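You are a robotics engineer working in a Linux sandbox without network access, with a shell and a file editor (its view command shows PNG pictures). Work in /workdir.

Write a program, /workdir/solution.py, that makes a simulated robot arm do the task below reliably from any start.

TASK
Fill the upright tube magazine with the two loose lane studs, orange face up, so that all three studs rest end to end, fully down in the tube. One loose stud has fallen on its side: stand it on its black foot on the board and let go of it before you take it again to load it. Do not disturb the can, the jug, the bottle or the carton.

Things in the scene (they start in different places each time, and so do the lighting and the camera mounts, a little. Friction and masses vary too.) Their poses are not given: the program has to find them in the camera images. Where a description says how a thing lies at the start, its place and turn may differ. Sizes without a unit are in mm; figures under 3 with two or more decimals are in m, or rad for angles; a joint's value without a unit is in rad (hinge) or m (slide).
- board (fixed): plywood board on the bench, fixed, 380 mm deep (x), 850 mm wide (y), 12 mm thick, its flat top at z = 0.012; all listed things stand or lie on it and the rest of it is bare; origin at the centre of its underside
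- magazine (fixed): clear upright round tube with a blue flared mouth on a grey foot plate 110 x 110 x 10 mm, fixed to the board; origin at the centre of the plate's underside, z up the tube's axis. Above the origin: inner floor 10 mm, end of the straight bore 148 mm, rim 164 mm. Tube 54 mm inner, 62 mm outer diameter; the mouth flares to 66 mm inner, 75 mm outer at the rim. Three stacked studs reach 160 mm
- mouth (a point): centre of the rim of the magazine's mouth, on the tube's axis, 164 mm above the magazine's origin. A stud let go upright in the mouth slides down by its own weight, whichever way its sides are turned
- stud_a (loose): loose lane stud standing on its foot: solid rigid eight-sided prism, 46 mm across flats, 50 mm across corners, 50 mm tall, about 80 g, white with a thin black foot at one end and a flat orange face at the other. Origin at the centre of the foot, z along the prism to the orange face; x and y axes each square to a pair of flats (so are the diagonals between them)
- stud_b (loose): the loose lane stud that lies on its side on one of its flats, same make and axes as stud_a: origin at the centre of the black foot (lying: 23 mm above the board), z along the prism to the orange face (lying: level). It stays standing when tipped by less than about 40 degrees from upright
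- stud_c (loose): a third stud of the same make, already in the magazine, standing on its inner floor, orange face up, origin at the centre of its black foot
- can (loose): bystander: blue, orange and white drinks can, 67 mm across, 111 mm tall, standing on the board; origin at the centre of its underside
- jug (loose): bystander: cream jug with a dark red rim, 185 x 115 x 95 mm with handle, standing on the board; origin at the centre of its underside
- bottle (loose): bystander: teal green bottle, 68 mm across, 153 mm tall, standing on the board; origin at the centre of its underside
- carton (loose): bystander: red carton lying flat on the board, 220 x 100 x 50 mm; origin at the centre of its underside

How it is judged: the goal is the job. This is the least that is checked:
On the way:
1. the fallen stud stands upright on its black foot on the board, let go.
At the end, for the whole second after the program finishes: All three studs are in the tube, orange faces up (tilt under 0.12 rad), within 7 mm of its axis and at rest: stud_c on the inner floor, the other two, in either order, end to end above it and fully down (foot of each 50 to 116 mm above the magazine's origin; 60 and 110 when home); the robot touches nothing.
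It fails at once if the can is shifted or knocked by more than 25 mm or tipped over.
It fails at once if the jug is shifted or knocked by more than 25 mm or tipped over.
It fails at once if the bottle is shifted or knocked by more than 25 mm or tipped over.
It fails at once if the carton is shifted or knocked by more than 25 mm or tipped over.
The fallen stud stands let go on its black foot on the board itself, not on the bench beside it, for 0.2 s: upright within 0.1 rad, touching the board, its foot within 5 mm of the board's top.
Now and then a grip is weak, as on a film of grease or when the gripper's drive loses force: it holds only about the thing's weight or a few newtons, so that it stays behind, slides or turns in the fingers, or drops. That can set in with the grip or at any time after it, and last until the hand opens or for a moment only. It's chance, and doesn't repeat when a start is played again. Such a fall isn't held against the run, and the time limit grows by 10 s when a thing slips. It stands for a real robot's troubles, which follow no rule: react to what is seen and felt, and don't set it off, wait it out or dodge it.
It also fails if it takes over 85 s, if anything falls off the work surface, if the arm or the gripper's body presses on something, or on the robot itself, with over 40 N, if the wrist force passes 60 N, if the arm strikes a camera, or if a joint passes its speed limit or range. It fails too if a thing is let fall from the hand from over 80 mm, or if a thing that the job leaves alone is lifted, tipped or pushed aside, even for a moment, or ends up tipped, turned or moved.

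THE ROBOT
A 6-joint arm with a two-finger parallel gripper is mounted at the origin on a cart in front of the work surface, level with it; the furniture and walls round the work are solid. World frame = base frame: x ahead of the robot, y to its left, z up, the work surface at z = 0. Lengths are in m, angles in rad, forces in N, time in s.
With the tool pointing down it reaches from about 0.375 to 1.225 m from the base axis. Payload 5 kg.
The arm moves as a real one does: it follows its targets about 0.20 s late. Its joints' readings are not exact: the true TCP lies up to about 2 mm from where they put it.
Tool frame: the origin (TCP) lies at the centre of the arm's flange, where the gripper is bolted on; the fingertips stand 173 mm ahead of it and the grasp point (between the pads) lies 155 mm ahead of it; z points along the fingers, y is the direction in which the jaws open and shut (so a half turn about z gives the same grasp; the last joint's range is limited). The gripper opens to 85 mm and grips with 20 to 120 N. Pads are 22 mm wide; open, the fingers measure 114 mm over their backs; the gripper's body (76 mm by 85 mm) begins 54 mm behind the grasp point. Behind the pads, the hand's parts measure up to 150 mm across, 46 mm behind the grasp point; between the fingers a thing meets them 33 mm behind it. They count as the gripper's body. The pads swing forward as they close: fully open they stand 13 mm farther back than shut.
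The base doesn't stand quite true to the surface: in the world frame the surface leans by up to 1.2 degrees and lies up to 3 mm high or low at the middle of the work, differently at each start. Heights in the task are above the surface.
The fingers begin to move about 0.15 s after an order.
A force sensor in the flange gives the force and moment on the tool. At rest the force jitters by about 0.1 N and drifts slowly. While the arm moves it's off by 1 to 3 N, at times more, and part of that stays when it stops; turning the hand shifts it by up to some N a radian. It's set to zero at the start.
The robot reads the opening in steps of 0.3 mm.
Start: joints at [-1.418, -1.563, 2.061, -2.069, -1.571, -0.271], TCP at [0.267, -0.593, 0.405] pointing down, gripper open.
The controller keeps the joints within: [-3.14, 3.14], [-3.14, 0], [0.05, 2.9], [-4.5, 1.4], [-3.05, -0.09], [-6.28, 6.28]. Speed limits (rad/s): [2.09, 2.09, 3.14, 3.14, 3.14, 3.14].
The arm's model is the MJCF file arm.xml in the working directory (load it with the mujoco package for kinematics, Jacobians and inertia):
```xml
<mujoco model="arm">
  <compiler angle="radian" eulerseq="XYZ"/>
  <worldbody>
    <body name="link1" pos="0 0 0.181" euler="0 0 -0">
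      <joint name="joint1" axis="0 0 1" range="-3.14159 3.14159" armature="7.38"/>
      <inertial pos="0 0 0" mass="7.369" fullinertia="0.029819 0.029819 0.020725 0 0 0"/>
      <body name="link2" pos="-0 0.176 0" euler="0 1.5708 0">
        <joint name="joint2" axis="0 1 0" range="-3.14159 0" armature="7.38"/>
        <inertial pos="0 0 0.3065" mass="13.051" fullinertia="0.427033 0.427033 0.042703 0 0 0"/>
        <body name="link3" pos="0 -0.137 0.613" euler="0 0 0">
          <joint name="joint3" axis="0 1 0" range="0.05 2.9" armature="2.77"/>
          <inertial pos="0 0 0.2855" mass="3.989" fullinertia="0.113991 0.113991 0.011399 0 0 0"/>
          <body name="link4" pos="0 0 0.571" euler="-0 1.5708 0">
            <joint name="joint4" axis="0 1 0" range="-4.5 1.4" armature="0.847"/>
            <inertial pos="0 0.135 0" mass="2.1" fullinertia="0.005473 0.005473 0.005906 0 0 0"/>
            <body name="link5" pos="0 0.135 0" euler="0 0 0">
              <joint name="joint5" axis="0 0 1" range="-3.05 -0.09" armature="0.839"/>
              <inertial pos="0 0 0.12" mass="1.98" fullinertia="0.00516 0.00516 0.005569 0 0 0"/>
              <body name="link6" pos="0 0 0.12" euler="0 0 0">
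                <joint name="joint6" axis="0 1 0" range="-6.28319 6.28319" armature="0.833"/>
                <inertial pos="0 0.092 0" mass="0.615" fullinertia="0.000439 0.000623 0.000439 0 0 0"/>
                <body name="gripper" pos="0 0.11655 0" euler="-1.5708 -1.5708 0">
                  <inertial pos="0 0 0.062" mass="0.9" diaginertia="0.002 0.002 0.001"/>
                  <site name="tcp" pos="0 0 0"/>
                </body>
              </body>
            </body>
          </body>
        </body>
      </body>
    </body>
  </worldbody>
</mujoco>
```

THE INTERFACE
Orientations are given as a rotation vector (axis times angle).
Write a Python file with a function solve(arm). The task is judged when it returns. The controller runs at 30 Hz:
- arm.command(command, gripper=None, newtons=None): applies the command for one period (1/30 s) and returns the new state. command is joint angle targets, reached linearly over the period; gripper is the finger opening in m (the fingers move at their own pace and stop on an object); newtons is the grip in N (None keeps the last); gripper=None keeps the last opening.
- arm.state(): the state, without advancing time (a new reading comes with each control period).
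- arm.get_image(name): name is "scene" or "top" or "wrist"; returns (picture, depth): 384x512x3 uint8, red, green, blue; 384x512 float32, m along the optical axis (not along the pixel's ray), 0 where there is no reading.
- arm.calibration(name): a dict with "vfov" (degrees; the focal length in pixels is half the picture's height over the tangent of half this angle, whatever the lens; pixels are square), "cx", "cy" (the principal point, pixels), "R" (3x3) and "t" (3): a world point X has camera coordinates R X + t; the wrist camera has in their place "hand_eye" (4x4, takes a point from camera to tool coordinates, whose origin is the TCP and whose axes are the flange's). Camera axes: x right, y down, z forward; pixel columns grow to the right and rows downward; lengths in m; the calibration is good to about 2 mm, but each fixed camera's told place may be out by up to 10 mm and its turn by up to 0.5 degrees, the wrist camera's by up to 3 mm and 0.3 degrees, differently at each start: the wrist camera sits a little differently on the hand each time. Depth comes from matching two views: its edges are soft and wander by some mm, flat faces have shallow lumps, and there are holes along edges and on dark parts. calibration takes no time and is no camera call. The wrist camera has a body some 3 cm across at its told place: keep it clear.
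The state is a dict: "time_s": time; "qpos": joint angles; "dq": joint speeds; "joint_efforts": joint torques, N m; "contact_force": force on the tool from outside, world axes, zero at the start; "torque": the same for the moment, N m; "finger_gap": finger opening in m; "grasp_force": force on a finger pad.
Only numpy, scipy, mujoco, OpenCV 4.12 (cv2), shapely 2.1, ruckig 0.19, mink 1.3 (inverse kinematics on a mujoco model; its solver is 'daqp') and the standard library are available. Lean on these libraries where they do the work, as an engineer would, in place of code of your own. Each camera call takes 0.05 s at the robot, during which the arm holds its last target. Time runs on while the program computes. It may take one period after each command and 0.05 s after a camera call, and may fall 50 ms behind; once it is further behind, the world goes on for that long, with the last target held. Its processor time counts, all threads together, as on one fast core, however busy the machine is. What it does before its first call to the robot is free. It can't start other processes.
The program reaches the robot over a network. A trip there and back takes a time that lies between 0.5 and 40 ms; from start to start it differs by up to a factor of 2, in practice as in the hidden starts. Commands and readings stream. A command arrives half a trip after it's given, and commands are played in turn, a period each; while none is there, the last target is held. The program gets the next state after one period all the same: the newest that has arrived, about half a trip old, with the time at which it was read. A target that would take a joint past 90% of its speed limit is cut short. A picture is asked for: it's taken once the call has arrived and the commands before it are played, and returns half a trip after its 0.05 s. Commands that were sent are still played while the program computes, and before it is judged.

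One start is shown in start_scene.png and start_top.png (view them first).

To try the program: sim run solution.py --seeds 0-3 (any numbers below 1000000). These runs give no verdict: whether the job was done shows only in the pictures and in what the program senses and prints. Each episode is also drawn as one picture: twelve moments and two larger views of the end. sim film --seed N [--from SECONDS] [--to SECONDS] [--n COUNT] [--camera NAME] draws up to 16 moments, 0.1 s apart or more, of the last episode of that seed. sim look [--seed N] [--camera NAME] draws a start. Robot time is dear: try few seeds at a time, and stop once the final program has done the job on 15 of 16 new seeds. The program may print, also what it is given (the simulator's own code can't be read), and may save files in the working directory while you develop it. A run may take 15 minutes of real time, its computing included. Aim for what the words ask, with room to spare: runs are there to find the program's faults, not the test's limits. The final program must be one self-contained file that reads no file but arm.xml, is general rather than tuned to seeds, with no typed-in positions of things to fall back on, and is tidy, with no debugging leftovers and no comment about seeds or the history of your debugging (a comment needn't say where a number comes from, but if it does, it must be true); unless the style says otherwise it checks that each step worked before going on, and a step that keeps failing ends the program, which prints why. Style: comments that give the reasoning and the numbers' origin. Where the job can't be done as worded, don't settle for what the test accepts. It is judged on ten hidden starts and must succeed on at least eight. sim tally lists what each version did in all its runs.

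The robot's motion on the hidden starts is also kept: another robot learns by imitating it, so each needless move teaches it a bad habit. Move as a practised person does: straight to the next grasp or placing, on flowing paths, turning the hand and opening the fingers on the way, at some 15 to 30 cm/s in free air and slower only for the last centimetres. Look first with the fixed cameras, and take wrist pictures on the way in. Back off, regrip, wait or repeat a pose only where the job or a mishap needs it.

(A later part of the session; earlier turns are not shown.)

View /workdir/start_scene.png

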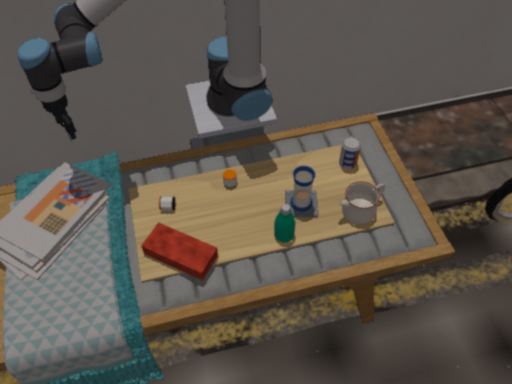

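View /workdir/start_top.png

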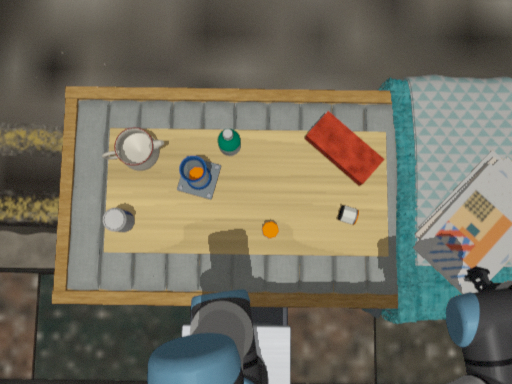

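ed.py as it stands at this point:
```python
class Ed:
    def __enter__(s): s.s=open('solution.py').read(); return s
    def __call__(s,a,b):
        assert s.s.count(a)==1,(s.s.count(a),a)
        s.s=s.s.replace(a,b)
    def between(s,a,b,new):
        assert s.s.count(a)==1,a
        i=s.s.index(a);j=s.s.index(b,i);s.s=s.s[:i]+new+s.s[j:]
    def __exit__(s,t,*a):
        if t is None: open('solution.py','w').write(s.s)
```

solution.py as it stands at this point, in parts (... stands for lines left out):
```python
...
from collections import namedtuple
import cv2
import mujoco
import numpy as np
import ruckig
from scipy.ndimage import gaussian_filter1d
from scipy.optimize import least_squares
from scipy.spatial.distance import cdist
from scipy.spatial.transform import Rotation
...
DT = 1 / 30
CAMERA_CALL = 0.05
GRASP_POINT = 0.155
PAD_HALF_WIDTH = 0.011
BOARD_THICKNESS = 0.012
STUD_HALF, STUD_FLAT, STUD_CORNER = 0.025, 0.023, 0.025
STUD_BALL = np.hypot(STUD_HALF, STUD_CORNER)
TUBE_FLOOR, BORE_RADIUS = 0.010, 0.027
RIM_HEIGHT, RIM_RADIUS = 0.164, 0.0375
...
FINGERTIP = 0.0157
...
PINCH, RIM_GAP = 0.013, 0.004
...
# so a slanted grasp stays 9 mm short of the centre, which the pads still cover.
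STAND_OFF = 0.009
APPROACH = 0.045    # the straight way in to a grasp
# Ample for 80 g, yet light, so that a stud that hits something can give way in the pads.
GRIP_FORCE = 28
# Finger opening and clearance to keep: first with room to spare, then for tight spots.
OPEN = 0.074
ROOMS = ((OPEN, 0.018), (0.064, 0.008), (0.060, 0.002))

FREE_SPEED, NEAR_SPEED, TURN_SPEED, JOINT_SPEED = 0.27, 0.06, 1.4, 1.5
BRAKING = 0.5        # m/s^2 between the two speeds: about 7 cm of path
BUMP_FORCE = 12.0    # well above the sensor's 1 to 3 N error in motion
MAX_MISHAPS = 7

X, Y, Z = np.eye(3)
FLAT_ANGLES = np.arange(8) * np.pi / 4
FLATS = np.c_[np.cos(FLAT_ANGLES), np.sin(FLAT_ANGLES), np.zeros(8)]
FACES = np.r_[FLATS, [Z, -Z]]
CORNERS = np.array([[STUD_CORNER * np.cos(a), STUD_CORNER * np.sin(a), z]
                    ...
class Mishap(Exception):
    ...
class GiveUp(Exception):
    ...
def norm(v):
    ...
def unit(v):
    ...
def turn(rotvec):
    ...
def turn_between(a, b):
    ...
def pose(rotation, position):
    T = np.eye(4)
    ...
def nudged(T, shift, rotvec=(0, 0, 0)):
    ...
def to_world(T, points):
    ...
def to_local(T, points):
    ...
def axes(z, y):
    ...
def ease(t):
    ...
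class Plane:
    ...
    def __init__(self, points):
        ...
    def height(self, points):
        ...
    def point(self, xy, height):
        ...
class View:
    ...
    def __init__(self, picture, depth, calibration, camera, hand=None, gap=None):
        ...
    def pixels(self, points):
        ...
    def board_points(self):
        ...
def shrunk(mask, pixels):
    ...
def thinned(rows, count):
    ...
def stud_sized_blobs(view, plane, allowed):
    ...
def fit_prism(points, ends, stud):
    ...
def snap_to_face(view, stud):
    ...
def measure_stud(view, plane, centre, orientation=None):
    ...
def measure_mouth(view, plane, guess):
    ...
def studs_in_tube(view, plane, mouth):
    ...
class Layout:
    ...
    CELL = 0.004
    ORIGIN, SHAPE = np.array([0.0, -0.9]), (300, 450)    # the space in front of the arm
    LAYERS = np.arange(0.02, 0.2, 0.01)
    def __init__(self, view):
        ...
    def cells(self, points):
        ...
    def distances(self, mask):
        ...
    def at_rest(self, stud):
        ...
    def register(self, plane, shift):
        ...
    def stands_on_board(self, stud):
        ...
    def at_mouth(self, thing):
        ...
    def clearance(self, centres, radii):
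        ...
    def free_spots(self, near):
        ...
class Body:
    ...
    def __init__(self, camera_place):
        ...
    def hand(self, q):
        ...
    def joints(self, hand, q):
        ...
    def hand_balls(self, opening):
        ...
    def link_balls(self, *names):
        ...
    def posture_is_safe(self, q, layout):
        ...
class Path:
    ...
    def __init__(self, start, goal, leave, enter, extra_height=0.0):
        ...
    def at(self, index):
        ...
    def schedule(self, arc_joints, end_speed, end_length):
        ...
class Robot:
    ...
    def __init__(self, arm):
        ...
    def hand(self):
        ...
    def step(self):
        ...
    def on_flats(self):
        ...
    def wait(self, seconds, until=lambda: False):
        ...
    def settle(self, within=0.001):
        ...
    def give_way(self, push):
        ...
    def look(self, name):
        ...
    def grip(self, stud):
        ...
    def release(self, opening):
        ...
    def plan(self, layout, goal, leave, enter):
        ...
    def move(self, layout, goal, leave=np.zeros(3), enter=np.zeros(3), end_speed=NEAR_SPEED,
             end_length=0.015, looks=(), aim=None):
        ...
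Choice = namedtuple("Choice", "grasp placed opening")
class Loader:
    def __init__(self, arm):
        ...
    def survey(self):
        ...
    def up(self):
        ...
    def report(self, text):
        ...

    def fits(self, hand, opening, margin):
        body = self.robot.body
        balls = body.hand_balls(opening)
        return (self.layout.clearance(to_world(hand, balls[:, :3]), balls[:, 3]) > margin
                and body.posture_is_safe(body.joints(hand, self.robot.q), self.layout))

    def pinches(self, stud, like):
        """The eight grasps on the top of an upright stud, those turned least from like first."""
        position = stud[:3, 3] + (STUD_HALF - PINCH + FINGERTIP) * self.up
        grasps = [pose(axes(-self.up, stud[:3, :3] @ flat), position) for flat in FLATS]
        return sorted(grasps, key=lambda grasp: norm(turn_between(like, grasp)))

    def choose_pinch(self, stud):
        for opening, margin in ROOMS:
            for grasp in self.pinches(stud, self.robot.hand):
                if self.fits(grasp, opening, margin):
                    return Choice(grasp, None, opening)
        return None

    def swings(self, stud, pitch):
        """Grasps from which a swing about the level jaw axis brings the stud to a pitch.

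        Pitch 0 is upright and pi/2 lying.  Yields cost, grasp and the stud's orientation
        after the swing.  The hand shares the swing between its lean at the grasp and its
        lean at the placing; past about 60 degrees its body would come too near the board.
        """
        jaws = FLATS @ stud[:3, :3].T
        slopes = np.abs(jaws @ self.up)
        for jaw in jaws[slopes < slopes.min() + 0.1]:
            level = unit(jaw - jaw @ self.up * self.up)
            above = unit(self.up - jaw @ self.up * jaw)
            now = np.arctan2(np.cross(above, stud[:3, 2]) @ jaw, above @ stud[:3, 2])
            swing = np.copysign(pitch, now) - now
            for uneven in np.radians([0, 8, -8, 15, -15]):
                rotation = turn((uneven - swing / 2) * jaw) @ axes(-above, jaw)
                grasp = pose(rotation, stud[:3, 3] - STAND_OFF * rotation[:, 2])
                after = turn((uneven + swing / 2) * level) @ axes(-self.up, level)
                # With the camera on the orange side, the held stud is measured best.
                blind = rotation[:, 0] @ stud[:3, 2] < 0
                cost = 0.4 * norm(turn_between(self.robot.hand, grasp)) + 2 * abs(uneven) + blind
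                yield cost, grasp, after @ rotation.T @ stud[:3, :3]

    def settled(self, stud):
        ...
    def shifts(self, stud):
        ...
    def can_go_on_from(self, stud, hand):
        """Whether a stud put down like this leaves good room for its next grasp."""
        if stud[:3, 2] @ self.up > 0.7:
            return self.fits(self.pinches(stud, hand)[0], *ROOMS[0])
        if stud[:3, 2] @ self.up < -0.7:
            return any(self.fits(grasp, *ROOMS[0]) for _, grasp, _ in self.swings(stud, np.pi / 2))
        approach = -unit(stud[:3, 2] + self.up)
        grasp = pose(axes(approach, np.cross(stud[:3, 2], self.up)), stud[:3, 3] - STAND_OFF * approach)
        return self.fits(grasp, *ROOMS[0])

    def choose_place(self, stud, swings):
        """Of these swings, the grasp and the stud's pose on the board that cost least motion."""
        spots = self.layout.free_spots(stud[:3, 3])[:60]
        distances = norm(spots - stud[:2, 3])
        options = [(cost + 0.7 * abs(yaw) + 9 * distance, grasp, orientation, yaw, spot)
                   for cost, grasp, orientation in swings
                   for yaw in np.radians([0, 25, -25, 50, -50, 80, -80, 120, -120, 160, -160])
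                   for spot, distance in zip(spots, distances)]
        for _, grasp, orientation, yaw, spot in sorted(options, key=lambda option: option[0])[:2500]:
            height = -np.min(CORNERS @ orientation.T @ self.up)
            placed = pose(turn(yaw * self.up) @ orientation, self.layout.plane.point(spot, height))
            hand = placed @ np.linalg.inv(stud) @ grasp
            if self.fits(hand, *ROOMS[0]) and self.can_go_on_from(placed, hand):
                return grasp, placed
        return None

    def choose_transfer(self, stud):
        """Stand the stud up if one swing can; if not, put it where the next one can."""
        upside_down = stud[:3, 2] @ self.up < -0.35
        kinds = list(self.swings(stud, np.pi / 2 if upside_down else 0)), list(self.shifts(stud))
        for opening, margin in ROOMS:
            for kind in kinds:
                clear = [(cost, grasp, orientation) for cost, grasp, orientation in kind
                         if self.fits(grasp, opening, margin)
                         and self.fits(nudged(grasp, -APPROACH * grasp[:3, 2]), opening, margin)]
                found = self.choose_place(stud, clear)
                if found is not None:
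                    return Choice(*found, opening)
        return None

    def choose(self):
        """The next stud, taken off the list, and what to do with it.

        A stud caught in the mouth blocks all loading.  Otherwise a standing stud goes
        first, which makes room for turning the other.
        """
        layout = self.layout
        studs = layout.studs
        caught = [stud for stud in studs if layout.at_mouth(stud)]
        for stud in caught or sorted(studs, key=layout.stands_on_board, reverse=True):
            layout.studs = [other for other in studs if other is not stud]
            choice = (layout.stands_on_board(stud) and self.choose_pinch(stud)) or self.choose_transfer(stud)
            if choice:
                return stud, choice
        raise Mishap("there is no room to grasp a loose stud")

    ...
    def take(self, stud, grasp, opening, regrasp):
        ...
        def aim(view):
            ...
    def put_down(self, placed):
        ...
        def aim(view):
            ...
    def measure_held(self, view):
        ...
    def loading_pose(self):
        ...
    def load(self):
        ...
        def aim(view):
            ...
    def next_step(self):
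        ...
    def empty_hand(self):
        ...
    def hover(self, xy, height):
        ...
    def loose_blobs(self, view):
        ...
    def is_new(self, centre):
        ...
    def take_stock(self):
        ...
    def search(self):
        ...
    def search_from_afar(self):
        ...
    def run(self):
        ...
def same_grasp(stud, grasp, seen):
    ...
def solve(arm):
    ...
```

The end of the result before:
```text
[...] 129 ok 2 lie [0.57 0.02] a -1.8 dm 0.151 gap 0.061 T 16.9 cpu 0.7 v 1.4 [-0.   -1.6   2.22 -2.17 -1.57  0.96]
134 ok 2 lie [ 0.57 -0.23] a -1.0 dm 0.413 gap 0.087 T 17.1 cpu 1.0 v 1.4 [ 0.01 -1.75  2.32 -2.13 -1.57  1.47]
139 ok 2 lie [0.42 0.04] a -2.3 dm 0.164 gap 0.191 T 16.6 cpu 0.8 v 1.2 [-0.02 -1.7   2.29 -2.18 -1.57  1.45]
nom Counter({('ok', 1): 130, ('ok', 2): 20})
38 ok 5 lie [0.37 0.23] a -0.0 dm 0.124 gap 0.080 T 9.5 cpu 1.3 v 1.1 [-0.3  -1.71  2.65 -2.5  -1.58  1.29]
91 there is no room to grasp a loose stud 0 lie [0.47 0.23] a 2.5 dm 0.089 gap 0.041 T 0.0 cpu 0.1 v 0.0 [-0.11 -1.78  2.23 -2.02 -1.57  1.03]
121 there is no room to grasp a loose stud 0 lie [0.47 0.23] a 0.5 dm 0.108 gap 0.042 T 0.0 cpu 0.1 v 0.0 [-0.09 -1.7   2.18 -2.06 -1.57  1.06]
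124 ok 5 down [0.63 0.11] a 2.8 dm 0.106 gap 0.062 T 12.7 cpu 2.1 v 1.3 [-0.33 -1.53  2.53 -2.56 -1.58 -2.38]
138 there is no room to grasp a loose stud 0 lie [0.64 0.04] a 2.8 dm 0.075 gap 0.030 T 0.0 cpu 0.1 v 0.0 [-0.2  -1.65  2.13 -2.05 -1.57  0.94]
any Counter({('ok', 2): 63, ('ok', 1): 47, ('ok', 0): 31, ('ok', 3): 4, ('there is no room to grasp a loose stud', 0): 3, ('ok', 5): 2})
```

```bash
cd /workdir; sed 's/^mode=sys/cp=Loader.choose_place\ndef c2(s,st,sw):\n    r=cp(s,st,sw);print("   ",st[:3,3],st[:3,2],len(sw),r and (r[0][:3,2],r[1][:3,3],r[1][:3,2]),[round(s.layout.clearance(to_world(g,(b:=s.robot.body.hand_balls(OPEN))[:,:3]),b[:,3])*1e3) for _,g,_ in s.swings(st,0)][:10]);return r\nLoader.choose_place=c2\nmode=sys/' off.py > off2.py; for k in 3 14 30 37 106 128; do python off2.py nom $k $((k+1)); done; for k in 38 124; do python off2.py any $k $((k+1)); done
```

```text
    [ 0.53 -0.31  0.04] [-0.13 -0.99 -0.  ] 0 None [-10, -16, -6, -18, -2, -10, -6, -16, -2, -18]
    [ 0.53 -0.31  0.04] [-0.13 -0.99 -0.  ] 42 (array([ 0.02, -0.  , -1.  ]), array([ 0.5 , -0.28,  0.04]), array([-0.13, -0.99, -0.  ])) [-10, -16, -6, -18, -2, -10, -6, -16, -2, -18]
    [ 0.5  -0.28  0.04] [-0.13 -0.99 -0.  ] 8 (array([ 0.1 ,  0.7 , -0.71]), array([ 0.5 , -0.28,  0.04]), array([-0.02,  0.  ,  1.  ])) [25, 21, 32, 21, 36, 25, 32, 21, 36, -7]
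3 ok 2 lie [ 0.53 -0.31] a -1.7 dm 0.477 gap 0.068 T 18.2 cpu 0.9 v 1.2 [-0.02 -1.7   2.29 -2.18 -1.57  1.68]
nom Counter({('ok', 2): 1})
    [ 0.52 -0.04  0.04] [ 0.39 -0.92 -0.  ] 0 None [11, 8, 15, 10, 14, 11, 15, 8, 14, -7]
    [ 0.52 -0.04  0.04] [ 0.39 -0.92 -0.  ] 28 (array([-0.01, -0.  , -1.  ]), array([ 0.52, -0.07,  0.04]), array([ 0.39, -0.92, -0.  ])) [11, 8, 15, 10, 14, 11, 15, 8, 14, -7]
    [ 0.52 -0.07  0.04] [ 0.39 -0.92 -0.  ] 9 (array([-0.28,  0.65, -0.7 ]), array([ 0.52, -0.1 ,  0.04]), array([0.01, 0.  , 1.  ])) [21, 20, 21, 22, 20, 21, 21, 20, 20, -7]
14 ok 2 lie [ 0.52 -0.04] a -1.2 dm 0.218 gap 0.097 T 15.7 cpu 0.6 v 1.5 [ 0.01 -1.75  2.32 -2.13 -1.57  1.18]
nom Counter({('ok', 2): 1})
    [ 0.53 -0.03  0.04] [ 0.63 -0.78 -0.01] 0 None [-1, -9, 3, -9, 8, -1, 3, -9, 8, -9]
    [ 0.53 -0.03  0.04] [ 0.63 -0.78 -0.01] 40 (array([-0.01, -0.  , -1.  ]), array([ 0.5 , -0.03,  0.04]), array([ 0.63, -0.78, -0.01])) [-1, -9, 3, -9, 8, -1, 3, -9, 8, -9]
    [ 0.5  -0.03  0.04] [ 0.63 -0.78 -0.01] 4 (array([-0.39,  0.47, -0.79]), array([ 0.5 , -0.03,  0.05]), array([0.01, 0.  , 1.  ])) [25, 22, 31, 18, 39, 25, 31, 22, 39, -7]
30 ok 2 lie [ 0.53 -0.03] a -0.9 dm 0.212 gap 0.090 T 15.5 cpu 0.7 v 1.5 [ 0.01 -1.75  2.32 -2.13 -1.57  0.9 ]
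nom Counter({('ok', 2): 1})
    [ 0.55 -0.22  0.02] [-0.1  -1.   -0.02] 0 None [8, 1, 12, -7, 17, 3, 12, 0, 17, -7]
    [ 0.55 -0.22  0.02] [-0.1  -1.   -0.02] 41 (array([ 0.  ,  0.02, -1.  ]), array([ 0.52, -0.22,  0.02]), array([-0.1 , -1.  , -0.02])) [8, 1, 12, -7, 17, 3, 12, 0, 17, -7]
    [ 0.52 -0.22  0.02] [-0.1  -1.   -0.02] 6 (array([ 0.07,  0.72, -0.7 ]), array([ 0.52, -0.25,  0.03]), array([-0.  , -0.02,  1.  ])) [25, 21, 30, 13, 36, 25, 30, 21, 36, -7]
37 ok 2 lie [ 0.55 -0.22] a -1.7 dm 0.299 gap 0.093 T 17.1 cpu 0.7 v 1.2 [-0.19 -1.69  2.3  -2.18 -1.55  1.48]
nom Counter({('ok', 2): 1})
    [0.42 0.05 0.04] [-0.6  -0.8  -0.02] 0 None [49, 46, 51, 45, 53, 49, 51, 46, 53, 41]
    [0.42 0.05 0.04] [-0.6  -0.8  -0.02] 48 (array([ 0.  ,  0.02, -1.  ]), array([0.42, 0.05, 0.04]), array([-0.21, -0.98, -0.02])) [49, 46, 51, 45, 53, 49, 51, 46, 53, 41]
    [0.42 0.05 0.04] [-0.21 -0.98 -0.02] 9 (array([ 0.15,  0.7 , -0.69]), array([0.42, 0.05, 0.04]), array([-0.  , -0.02,  1.  ])) [49, 47, 52, 45, 54, 49, 52, 47, 54, -7]
106 ok 2 lie [0.42 0.05] a -2.2 dm 0.193 gap 0.209 T 15.0 cpu 0.8 v 1.2 [-0.13 -1.58  2.19 -2.18 -1.55  1.66]
nom Counter({('ok', 2): 1})
    [ 0.49 -0.32  0.04] [ 0.16 -0.99 -0.01] 0 None [4, 2, 6, 1, 6, 4, 6, -5, 6, -13]
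    [ 0.49 -0.32  0.04] [ 0.16 -0.99 -0.01] 44 (array([-0.  ,  0.01, -1.  ]), array([ 0.46, -0.29,  0.04]), array([ 0.16, -0.99, -0.01])) [4, 2, 6, 1, 6, 4, 6, -5, 6, -13]
    [ 0.46 -0.29  0.04] [ 0.16 -0.99 -0.01] 8 (array([-0.11,  0.71, -0.7 ]), array([ 0.46, -0.29,  0.04]), array([ 0.  , -0.01,  1.  ])) [30, 28, 34, 27, 40, 30, 34, 20, 40, -7]
128 ok 2 lie [ 0.49 -0.32] a -1.4 dm 0.548 gap 0.076 T 18.0 cpu 0.8 v 1.5 [ 0.1  -1.65  2.24 -2.16 -1.56  1.51]
nom Counter({('ok', 2): 1})
    [0.37 0.23 0.04] [ 1.   -0.02 -0.01] 0 None [-32, -32, -32, -41, -25, -32, -32, -32, -25, -47]
    [0.37 0.23 0.04] [ 1.   -0.02 -0.01] 10 (array([-0.01, -0.  , -1.  ]), array([0.4 , 0.05, 0.04]), array([ 1.  , -0.02, -0.01])) [-32, -32, -32, -41, -25, -32, -32, -32, -25, -47]
    [0.4  0.05 0.04] [ 1.   -0.02 -0.01] 0 None [20, 17, 22, 16, 26, 20, 22, 17, 26, -7]
    [0.4  0.05 0.04] [ 1.   -0.02 -0.01] 32 (array([-0.01, -0.  , -1.  ]), array([0.4 , 0.05, 0.04]), array([ 1.  , -0.02, -0.01])) [20, 17, 22, 16, 26, 20, 22, 17, 26, -7]
    [0.4  0.05 0.04] [ 1.   -0.02 -0.01] 0 None [20, 17, 22, 16, 26, 20, 22, 17, 26, -7]
    [0.4  0.05 0.04] [ 1.   -0.02 -0.01] 32 (array([-0.01, -0.  , -1.  ]), array([0.4 , 0.05, 0.04]), array([ 1.  , -0.02, -0.01])) [20, 17, 22, 16, 26, 20, 22, 17, 26, -7]
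    [0.4  0.05 0.04] [ 1.   -0.02 -0.01] 0 None [20, 17, 22, 16, 26, 20, 22, 17, 26, -7]
    [0.4  0.05 0.04] [ 1.   -0.02 -0.01] 32 (array([-0.01, -0.  , -1.  ]), array([0.4 , 0.05, 0.04]), array([ 1.  , -0.02, -0.01])) [20, 17, 22, 16, 26, 20, 22, 17, 26, -7]
    [0.4  0.05 0.04] [ 1.   -0.02 -0.01] 0 None [20, 17, 22, 16, 26, 20, 22, 17, 26, -7]
    [0.4  0.05 0.04] [ 1.   -0.02 -0.01] 32 (array([-0.01, -0.  , -1.  ]), array([0.4 , 0.05, 0.04]), array([ 1.  , -0.02, -0.01])) [20, 17, 22, 16, 26, 20, 22, 17, 26, -7]
38 ok 5 lie [0.37 0.23] a -0.0 dm 0.124 gap 0.080 T 9.5 cpu 1.4 v 1.1 [-0.3  -1.71  2.65 -2.5  -1.58  1.29]
any Counter({('ok', 5): 1})
    [0.63 0.11 0.03] [-0.02 -0.   -1.  ] 0 None [-256, -180, -375, -109, -431, -140, -274, -79, -424, -27]
    [0.63 0.11 0.03] [-0.02 -0.   -1.  ] 4 (array([-0.48, -0.2 , -0.86]), array([0.66, 0.11, 0.03]), array([-0.02, -0.  , -1.  ])) [-256, -180, -375, -109, -431, -140, -274, -79, -424, -27]
    [0.66 0.11 0.03] [-0.02 -0.   -1.  ] 3 (array([-0.2 , -0.47, -0.86]), array([0.48, 0.02, 0.03]), array([-0.47,  0.88,  0.  ])) [-256, -180, -327, -109, -383, -108, -274, -63, -424, -24]
    [0.48 0.02 0.03] [-0.47  0.88  0.  ] 0 None [21, 18, 26, 16, 28, 21, 26, 18, 28, -7]
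    [0.48 0.02 0.03] [-0.47  0.88  0.  ] 40 (array([-0.02, -0.  , -1.  ]), array([0.48, 0.02, 0.03]), array([-0.47,  0.88,  0.  ])) [21, 18, 26, 16, 28, 21, 26, 18, 28, -7]
    [0.48 0.02 0.03] [-0.47  0.88  0.  ] 0 None [21, 18, 26, 16, 28, 21, 26, 18, 28, -7]
    [0.48 0.02 0.03] [-0.47  0.88  0.  ] 40 (array([-0.02, -0.  , -1.  ]), array([0.48, 0.02, 0.03]), array([-0.47,  0.88,  0.  ])) [21, 18, 26, 16, 28, 21, 26, 18, 28, -7]
    [0.48 0.02 0.03] [-0.47  0.88  0.  ] 0 None [21, 18, 26, 16, 28, 21, 26, 18, 28, -7]
    [0.48 0.02 0.03] [-0.47  0.88  0.  ] 40 (array([-0.02, -0.  , -1.  ]), array([0.48, 0.02, 0.03]), array([-0.47,  0.88,  0.  ])) [21, 18, 26, 16, 28, 21, 26, 18, 28, -7]
124 ok 5 down [0.63 0.11] a 2.8 dm 0.106 gap 0.062 T 12.7 cpu 1.8 v 1.3 [-0.33 -1.53  2.53 -2.56 -1.58 -2.38]
any Counter({('ok', 5): 1})
```

```bash
cd /workdir; python - <<'E'
from ed import Ed
with Ed() as r:
    r("(0.064, 0.008)","(0.064, 0.011)")
    r("[0, 8, -8, 15, -15]","[0, 8, -8, 15, -15, 21, -21]")
    r("past about 60 degrees","past about 66 degrees")
    r('''    def pinches(self''','''    def can_reach(self, grasp, opening, margin):
        return all(self.fits(nudged(grasp, -back * grasp[:3, 2]), opening, margin) for back in (0, APPROACH))

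    def pinches(self''')
    r("                if self.fits(grasp, opening, margin):\n","                if self.can_reach(grasp, opening, margin):\n")
    r.between("    def swings(","        jaws = FLATS",'''    def swings(self, stud):
        """Grasps from which a swing about the level jaw axis stands the stud up.

        A stud on its head can only be laid on its side.  Yields cost, grasp and the stud's
        orientation afterwards.  The hand shares the swing between its lean at the grasp and
        its lean at the placing; past about 66 degrees it would come too near the board.
        """
        pitch = np.pi / 2 if stud[:3, 2] @ self.up < -0.35 else 0
''')
    r.between("        if stud[:3, 2] @ self.up < -0.7:","    def choose_place",'''        return any(self.can_reach(grasp, *ROOMS[0]) for _, grasp, _ in self.swings(stud))

''')
    r.between("        upside_down = stud","    def choose(self)",'''        roomy, snug, tight = ROOMS
        for kind, (opening, margin) in ((self.swings, roomy), (self.swings, snug), (self.shifts, roomy),
                                        (self.shifts, snug), (self.shifts, tight)):
            found = self.choose_place(stud, [way for way in kind(stud) if self.can_reach(way[1], opening, margin)])
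            if found is not None:
                return Choice(*found, opening)
        return None

''')
E
export OPENBLAS_NUM_THREADS=1; python off.py nom 0 150 > o1 & python off.py any 0 150 > o2 & python off.py any 150 300 > o3 & wait; cat o1 o2 o3
cat solution.py devtail.py fault.py > devf.py; sim run devf.py --seeds 2,4
```

```text
3 ok 2 lie [ 0.53 -0.31] a -1.7 dm 0.477 gap 0.068 T 18.4 cpu 0.7 v 1.3 [-0.02 -1.7   2.29 -2.18 -1.57  1.68]
30 ok 2 lie [ 0.53 -0.03] a -0.9 dm 0.212 gap 0.090 T 15.5 cpu 0.7 v 1.5 [ 0.01 -1.75  2.32 -2.13 -1.57  0.9 ]
53 ok 2 lie [ 0.57 -0.23] a -1.9 dm 0.312 gap 0.073 T 17.1 cpu 0.7 v 1.3 [-0.19 -1.69  2.3  -2.18 -1.55  2.63]
55 ok 2 lie [ 0.57 -0.06] a -0.7 dm 0.185 gap 0.087 T 15.7 cpu 0.8 v 1.5 [-0.11 -1.52  2.12 -2.18 -1.55  0.64]
71 ok 2 lie [ 0.54 -0.27] a -2.4 dm 0.388 gap 0.072 T 17.5 cpu 0.8 v 1.2 [-0.11 -1.52  2.12 -2.18 -1.55  2.3 ]
74 ok 2 lie [ 0.52 -0.35] a -1.1 dm 0.461 gap 0.065 T 16.8 cpu 0.8 v 1.3 [-0.13 -1.58  2.19 -2.18 -1.55  1.86]
85 ok 2 lie [ 0.52 -0.29] a -1.5 dm 0.372 gap 0.074 T 16.1 cpu 0.7 v 1.5 [-0.19 -1.69  2.3  -2.18 -1.55  1.36]
104 ok 1 lie [ 0.43 -0.2 ] a -1.1 dm 0.437 gap 0.194 T 18.4 cpu 0.5 v 1.5 [ 0.1  -1.65  2.24 -2.16 -1.56  1.2 ]
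128 ok 2 lie [ 0.49 -0.32] a -1.4 dm 0.548 gap 0.076 T 18.1 cpu 0.8 v 1.5 [ 0.1  -1.65  2.24 -2.16 -1.56  1.51]
139 ok 2 lie [0.42 0.04] a -2.3 dm 0.164 gap 0.191 T 16.7 cpu 0.8 v 1.2 [-0.02 -1.7   2.29 -2.18 -1.57  1.45]
nom Counter({('ok', 1): 141, ('ok', 2): 9})
9 there is no clear path 0 lie [0.46 0.07] a 1.7 dm 0.140 gap 0.087 T 0.0 cpu 0.1 v 0.0 [-0.09 -1.7   2.18 -2.06 -1.57  1.06]
75 ok 5 lie [0.42 0.11] a 1.2 dm 0.118 gap 0.133 T 7.7 cpu 3.7 v 1.2 [-0.38 -1.68  2.66 -2.57 -1.56  0.04]
91 there is no room to grasp a loose stud 0 lie [0.47 0.23] a 2.5 dm 0.089 gap 0.041 T 0.0 cpu 0.1 v 0.0 [-0.11 -1.78  2.23 -2.02 -1.57  1.03]
93 ok 5 down [ 0.56 -0.03] a -0.4 dm 0.110 gap 0.084 T 9.6 cpu 2.6 v 1.3 [-0.43 -1.41  2.4  -2.56 -1.56 -0.89]
121 there is no room to grasp a loose stud 0 lie [0.47 0.23] a 0.5 dm 0.108 gap 0.042 T 0.0 cpu 0.1 v 0.0 [-0.09 -1.7   2.18 -2.06 -1.57  1.06]
124 ok 5 down [0.63 0.11] a 2.8 dm 0.106 gap 0.062 T 12.6 cpu 2.4 v 1.2 [-0.36 -1.48  2.48 -2.55 -1.58 -1.55]
132 ok 5 down [0.65 0.17] a 2.4 dm 0.114 gap 0.058 T 9.5 cpu 2.5 v 1.3 [-0.05 -1.23  2.14 -2.46 -1.58  2.09]
134 ok 5 lie [0.54 0.03] a 1.8 dm 0.157 gap 0.098 T 7.1 cpu 2.4 v 0.6 [-0.32 -1.46  2.42 -2.51 -1.58  1.06]
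138 there is no room to grasp a loose stud 0 lie [0.64 0.04] a 2.8 dm 0.075 gap 0.030 T 0.0 cpu 0.1 v 0.0 [-0.2  -1.65  2.13 -2.05 -1.57  0.94]
140 ok 5 lie [0.44 0.07] a 0.4 dm 0.129 gap 0.076 T 7.2 cpu 3.5 v 0.7 [-0.32 -1.66  2.65 -2.55 -1.58  0.88]
any Counter({('ok', 2): 59, ('ok', 1): 48, ('ok', 0): 31, ('ok', 5): 6, ('there is no room to grasp a loose stud', 0): 3, ('ok', 3): 2, ('there is no clear path', 0): 1})
157 there is no clear path 0 up [ 0.67 -0.07] a -1.9 dm 0.203 gap 0.038 T 1.9 cpu 0.1 v 1.0 [-0.38 -1.29  2.17 -2.45 -1.56  1.53]
170 there is no room to grasp a loose stud 0 lie [0.71 0.25] a 2.9 dm 0.180 gap 0.030 T 0.0 cpu 0.1 v 0.0 [-0.2  -1.65  2.13 -2.05 -1.57  0.94]
184 there is no room to grasp a loose stud 0 lie [0.62 0.21] a -1.6 dm 0.092 gap 0.041 T 0.0 cpu 0.1 v 0.0 [ 0.01 -1.74  2.19 -2.03 -1.57  1.16]
195 there is no clear path 0 lie [0.39 0.2 ] a -1.3 dm 0.136 gap 0.115 T 0.0 cpu 0.1 v 0.0 [-0.11 -1.78  2.23 -2.02 -1.57  1.03]
197 ok 5 down [0.64 0.21] a 0.4 dm 0.167 gap 0.038 T 11.4 cpu 2.4 v 1.4 [-0.08 -1.22  2.11 -2.47 -1.55  0.08]
204 ok 5 lie [0.65 0.08] a -1.7 dm 0.139 gap 0.037 T 9.1 cpu 2.7 v 1.2 [-0.04 -1.23  2.13 -2.46 -1.58 -1.46]
206 there is no clear path 0 lie [0.4  0.24] a 2.3 dm 0.108 gap 0.058 T 2.4 cpu 0.3 v 1.2 [ 0.07 -1.62  2.7  -2.84 -1.42  2.53]
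210 ok 5 lie [ 0.61 -0.06] a 0.7 dm 0.164 gap 0.088 T 7.6 cpu 3.2 v 1.3 [-0.42 -1.4   2.36 -2.53 -1.55  0.42]
218 there is no room to grasp a loose stud 0 lie [0.58 0.21] a 0.9 dm 0.108 gap 0.048 T 0.0 cpu 0.1 v 0.0 [-0.2  -1.65  2.13 -2.05 -1.57  0.94]
230 ok 5 lie [0.55 0.29] a 3.1 dm 0.128 gap 0.046 T 9.0 cpu 2.5 v 1.0 [-0.1  -1.32  2.23 -2.47 -1.57 -0.06]
238 there is no clear path 1 lie [0.57 0.24] a 1.0 dm 0.110 gap 0.042 T 9.0 cpu 0.6 v 1.2 [ 0.1  -1.21  2.07 -2.07 -1.98 -3.98]
258 there is no room to grasp a loose stud 0 lie [0.68 0.18] a -2.4 dm 0.106 gap 0.031 T 0.0 cpu 0.1 v 0.0 [-0.2  -1.65  2.13 -2.05 -1.57  0.94]
268 there is no room to grasp a loose stud 0 lie [0.55 0.29] a 0.6 dm 0.130 gap 0.035 T 0.0 cpu 0.1 v 0.0 [-0.12 -1.75  2.23 -2.05 -1.57  1.03]
any Counter({('ok', 1): 56, ('ok', 2): 55, ('ok', 0): 25, ('there is no room to grasp a loose stud', 0): 5, ('ok', 5): 4, ('there is no clear path', 0): 3, ('ok', 3): 1, ('there is no clear path', 1): 1})
seed 2: ran (18.87 s, 0.19 s of it while the program computed)
  peaks (forces smoothed over 0.04 s; joint_speed as a share of its limit): {'wrist_N': 6.81, 'joint_speed': 0.44}
  printed:
          2.5 aim [-8.  -2.  -3.1] [-0.2 -0.  19.5] dist 101
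          3.0 aim [-9.5 -4.1 -2.9] [-0.2 -0.  19. ] dist 41
       FAULT ('load', -0.043) 5.2833
       FAULT ('load', -0.032) 5.3167
      5.8 s: the stud slipped out of the fingers; looking again
          transfer [544.7 -60.6  32.3] [ 44.  -89.8  -1.1]
          8.1 aim [-0.2  1.7  2.8] [-0.2  0.2  2.5] dist 97
          8.5 aim [0.5 1.4 3. ] [-0.5  0.9  2.4] dist 41
          11.2 aim [-0.  -0.   0.6] [-0.  0.  0.] dist 19 held [-0.1  0.4  9.4] [ 70.7   0.1 -70.7]
     12.3 s: stud stands on the board, let go
          15.5 aim [ 1.2 -0.9  1. ] [-0.  -0.3 -0. ] dist 64 held [-1.7  0.3 26.1] [   0.4    0.3 -100. ]
     16.9 s: 3 studs are down in the tube
     17.6 s: the magazine is full
    log 68866
    weak [5.8, 14.1, 14.2, 14.3, 14.4, 14.5, 14.6, 14.7, 14.8, 14.9, 15.0, 15.1, 15.2, 15.3, 15.4, 15.5, 15.6, 15.7, 15.8, 15.9, 16.0, 16.1, 16.2, 16.3, 16.4]
seed 4: ran (32.61 s, 0.33 s of it while the program computed)
  peaks (forces smoothed over 0.04 s; joint_speed as a share of its limit): {'wrist_N': 7.51, 'joint_speed': 0.44}
  printed:
          2.6 aim [ 6.6 -7.7  5.2] [ 0.2 -0.2 -1.8] dist 94
          2.9 aim [ 6.6 -7.7  5.5] [ 0.2 -0.2 -2. ] dist 40
       FAULT ('load', -0.075) 5.175
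       FAULT ('load', -0.04) 5.3083
      5.8 s: the stud slipped out of the fingers; looking again
          transfer [ 439.9 -200.2   37.2] [   1.9 -100.     0.4]
          8.8 aim [6.3 6.3 1.4] [ 0.   0.6 -3.2] dist 83
          9.2 aim [5.9 5.8 1.2] [ 0.  -0.3 -3.5] dist 42
          11.9 aim [0.  0.  2.1] [-0.1  0.1  0. ] dist 18 held [ 0.1 -0.1  9.5] [ 70.7   0.2 -70.7]
     13.0 s: stud stands on the board, let go
          16.9 aim [-0.3  3.6 -0.4] [ 0.6  0.  -0. ] dist 64 held [-0.7 -0.1 28.7] [  -0.4    0.5 -100. ]
     18.4 s: 2 studs are down in the tube
          transfer [ 421.9 -104.9   37.1] [33.3 94.3 -1.2]
          21.8 aim [-0.3 -1.4  1.6] [ 0.3 -0.1  0.4] dist 103
          22.2 aim [-0.5 -1.5  1.1] [0.9 0.2 0. ] dist 42
          24.8 aim [0.  0.  2.2] [ 0.3  0.1 -0. ] dist 17 held [ 0.3 -0.   9.7] [ 71.3  -0.3 -70.2]
     25.8 s: stud stands on the board, let go
          29.2 aim [ 0.1 -0.1 -0.1] [ 0.   0.2 -0. ] dist 64 held [-0.7 -0.  29.2] [   0.7   -0.1 -100. ]
     30.7 s: 3 studs are down in the tube
     31.3 s: the magazine is full
    log 3272
seed 2 drawn, picture: /workdir/pics/film_24_2.png
seed 4 drawn, picture: /workdir/pics/film_24_4.png
2 run
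```

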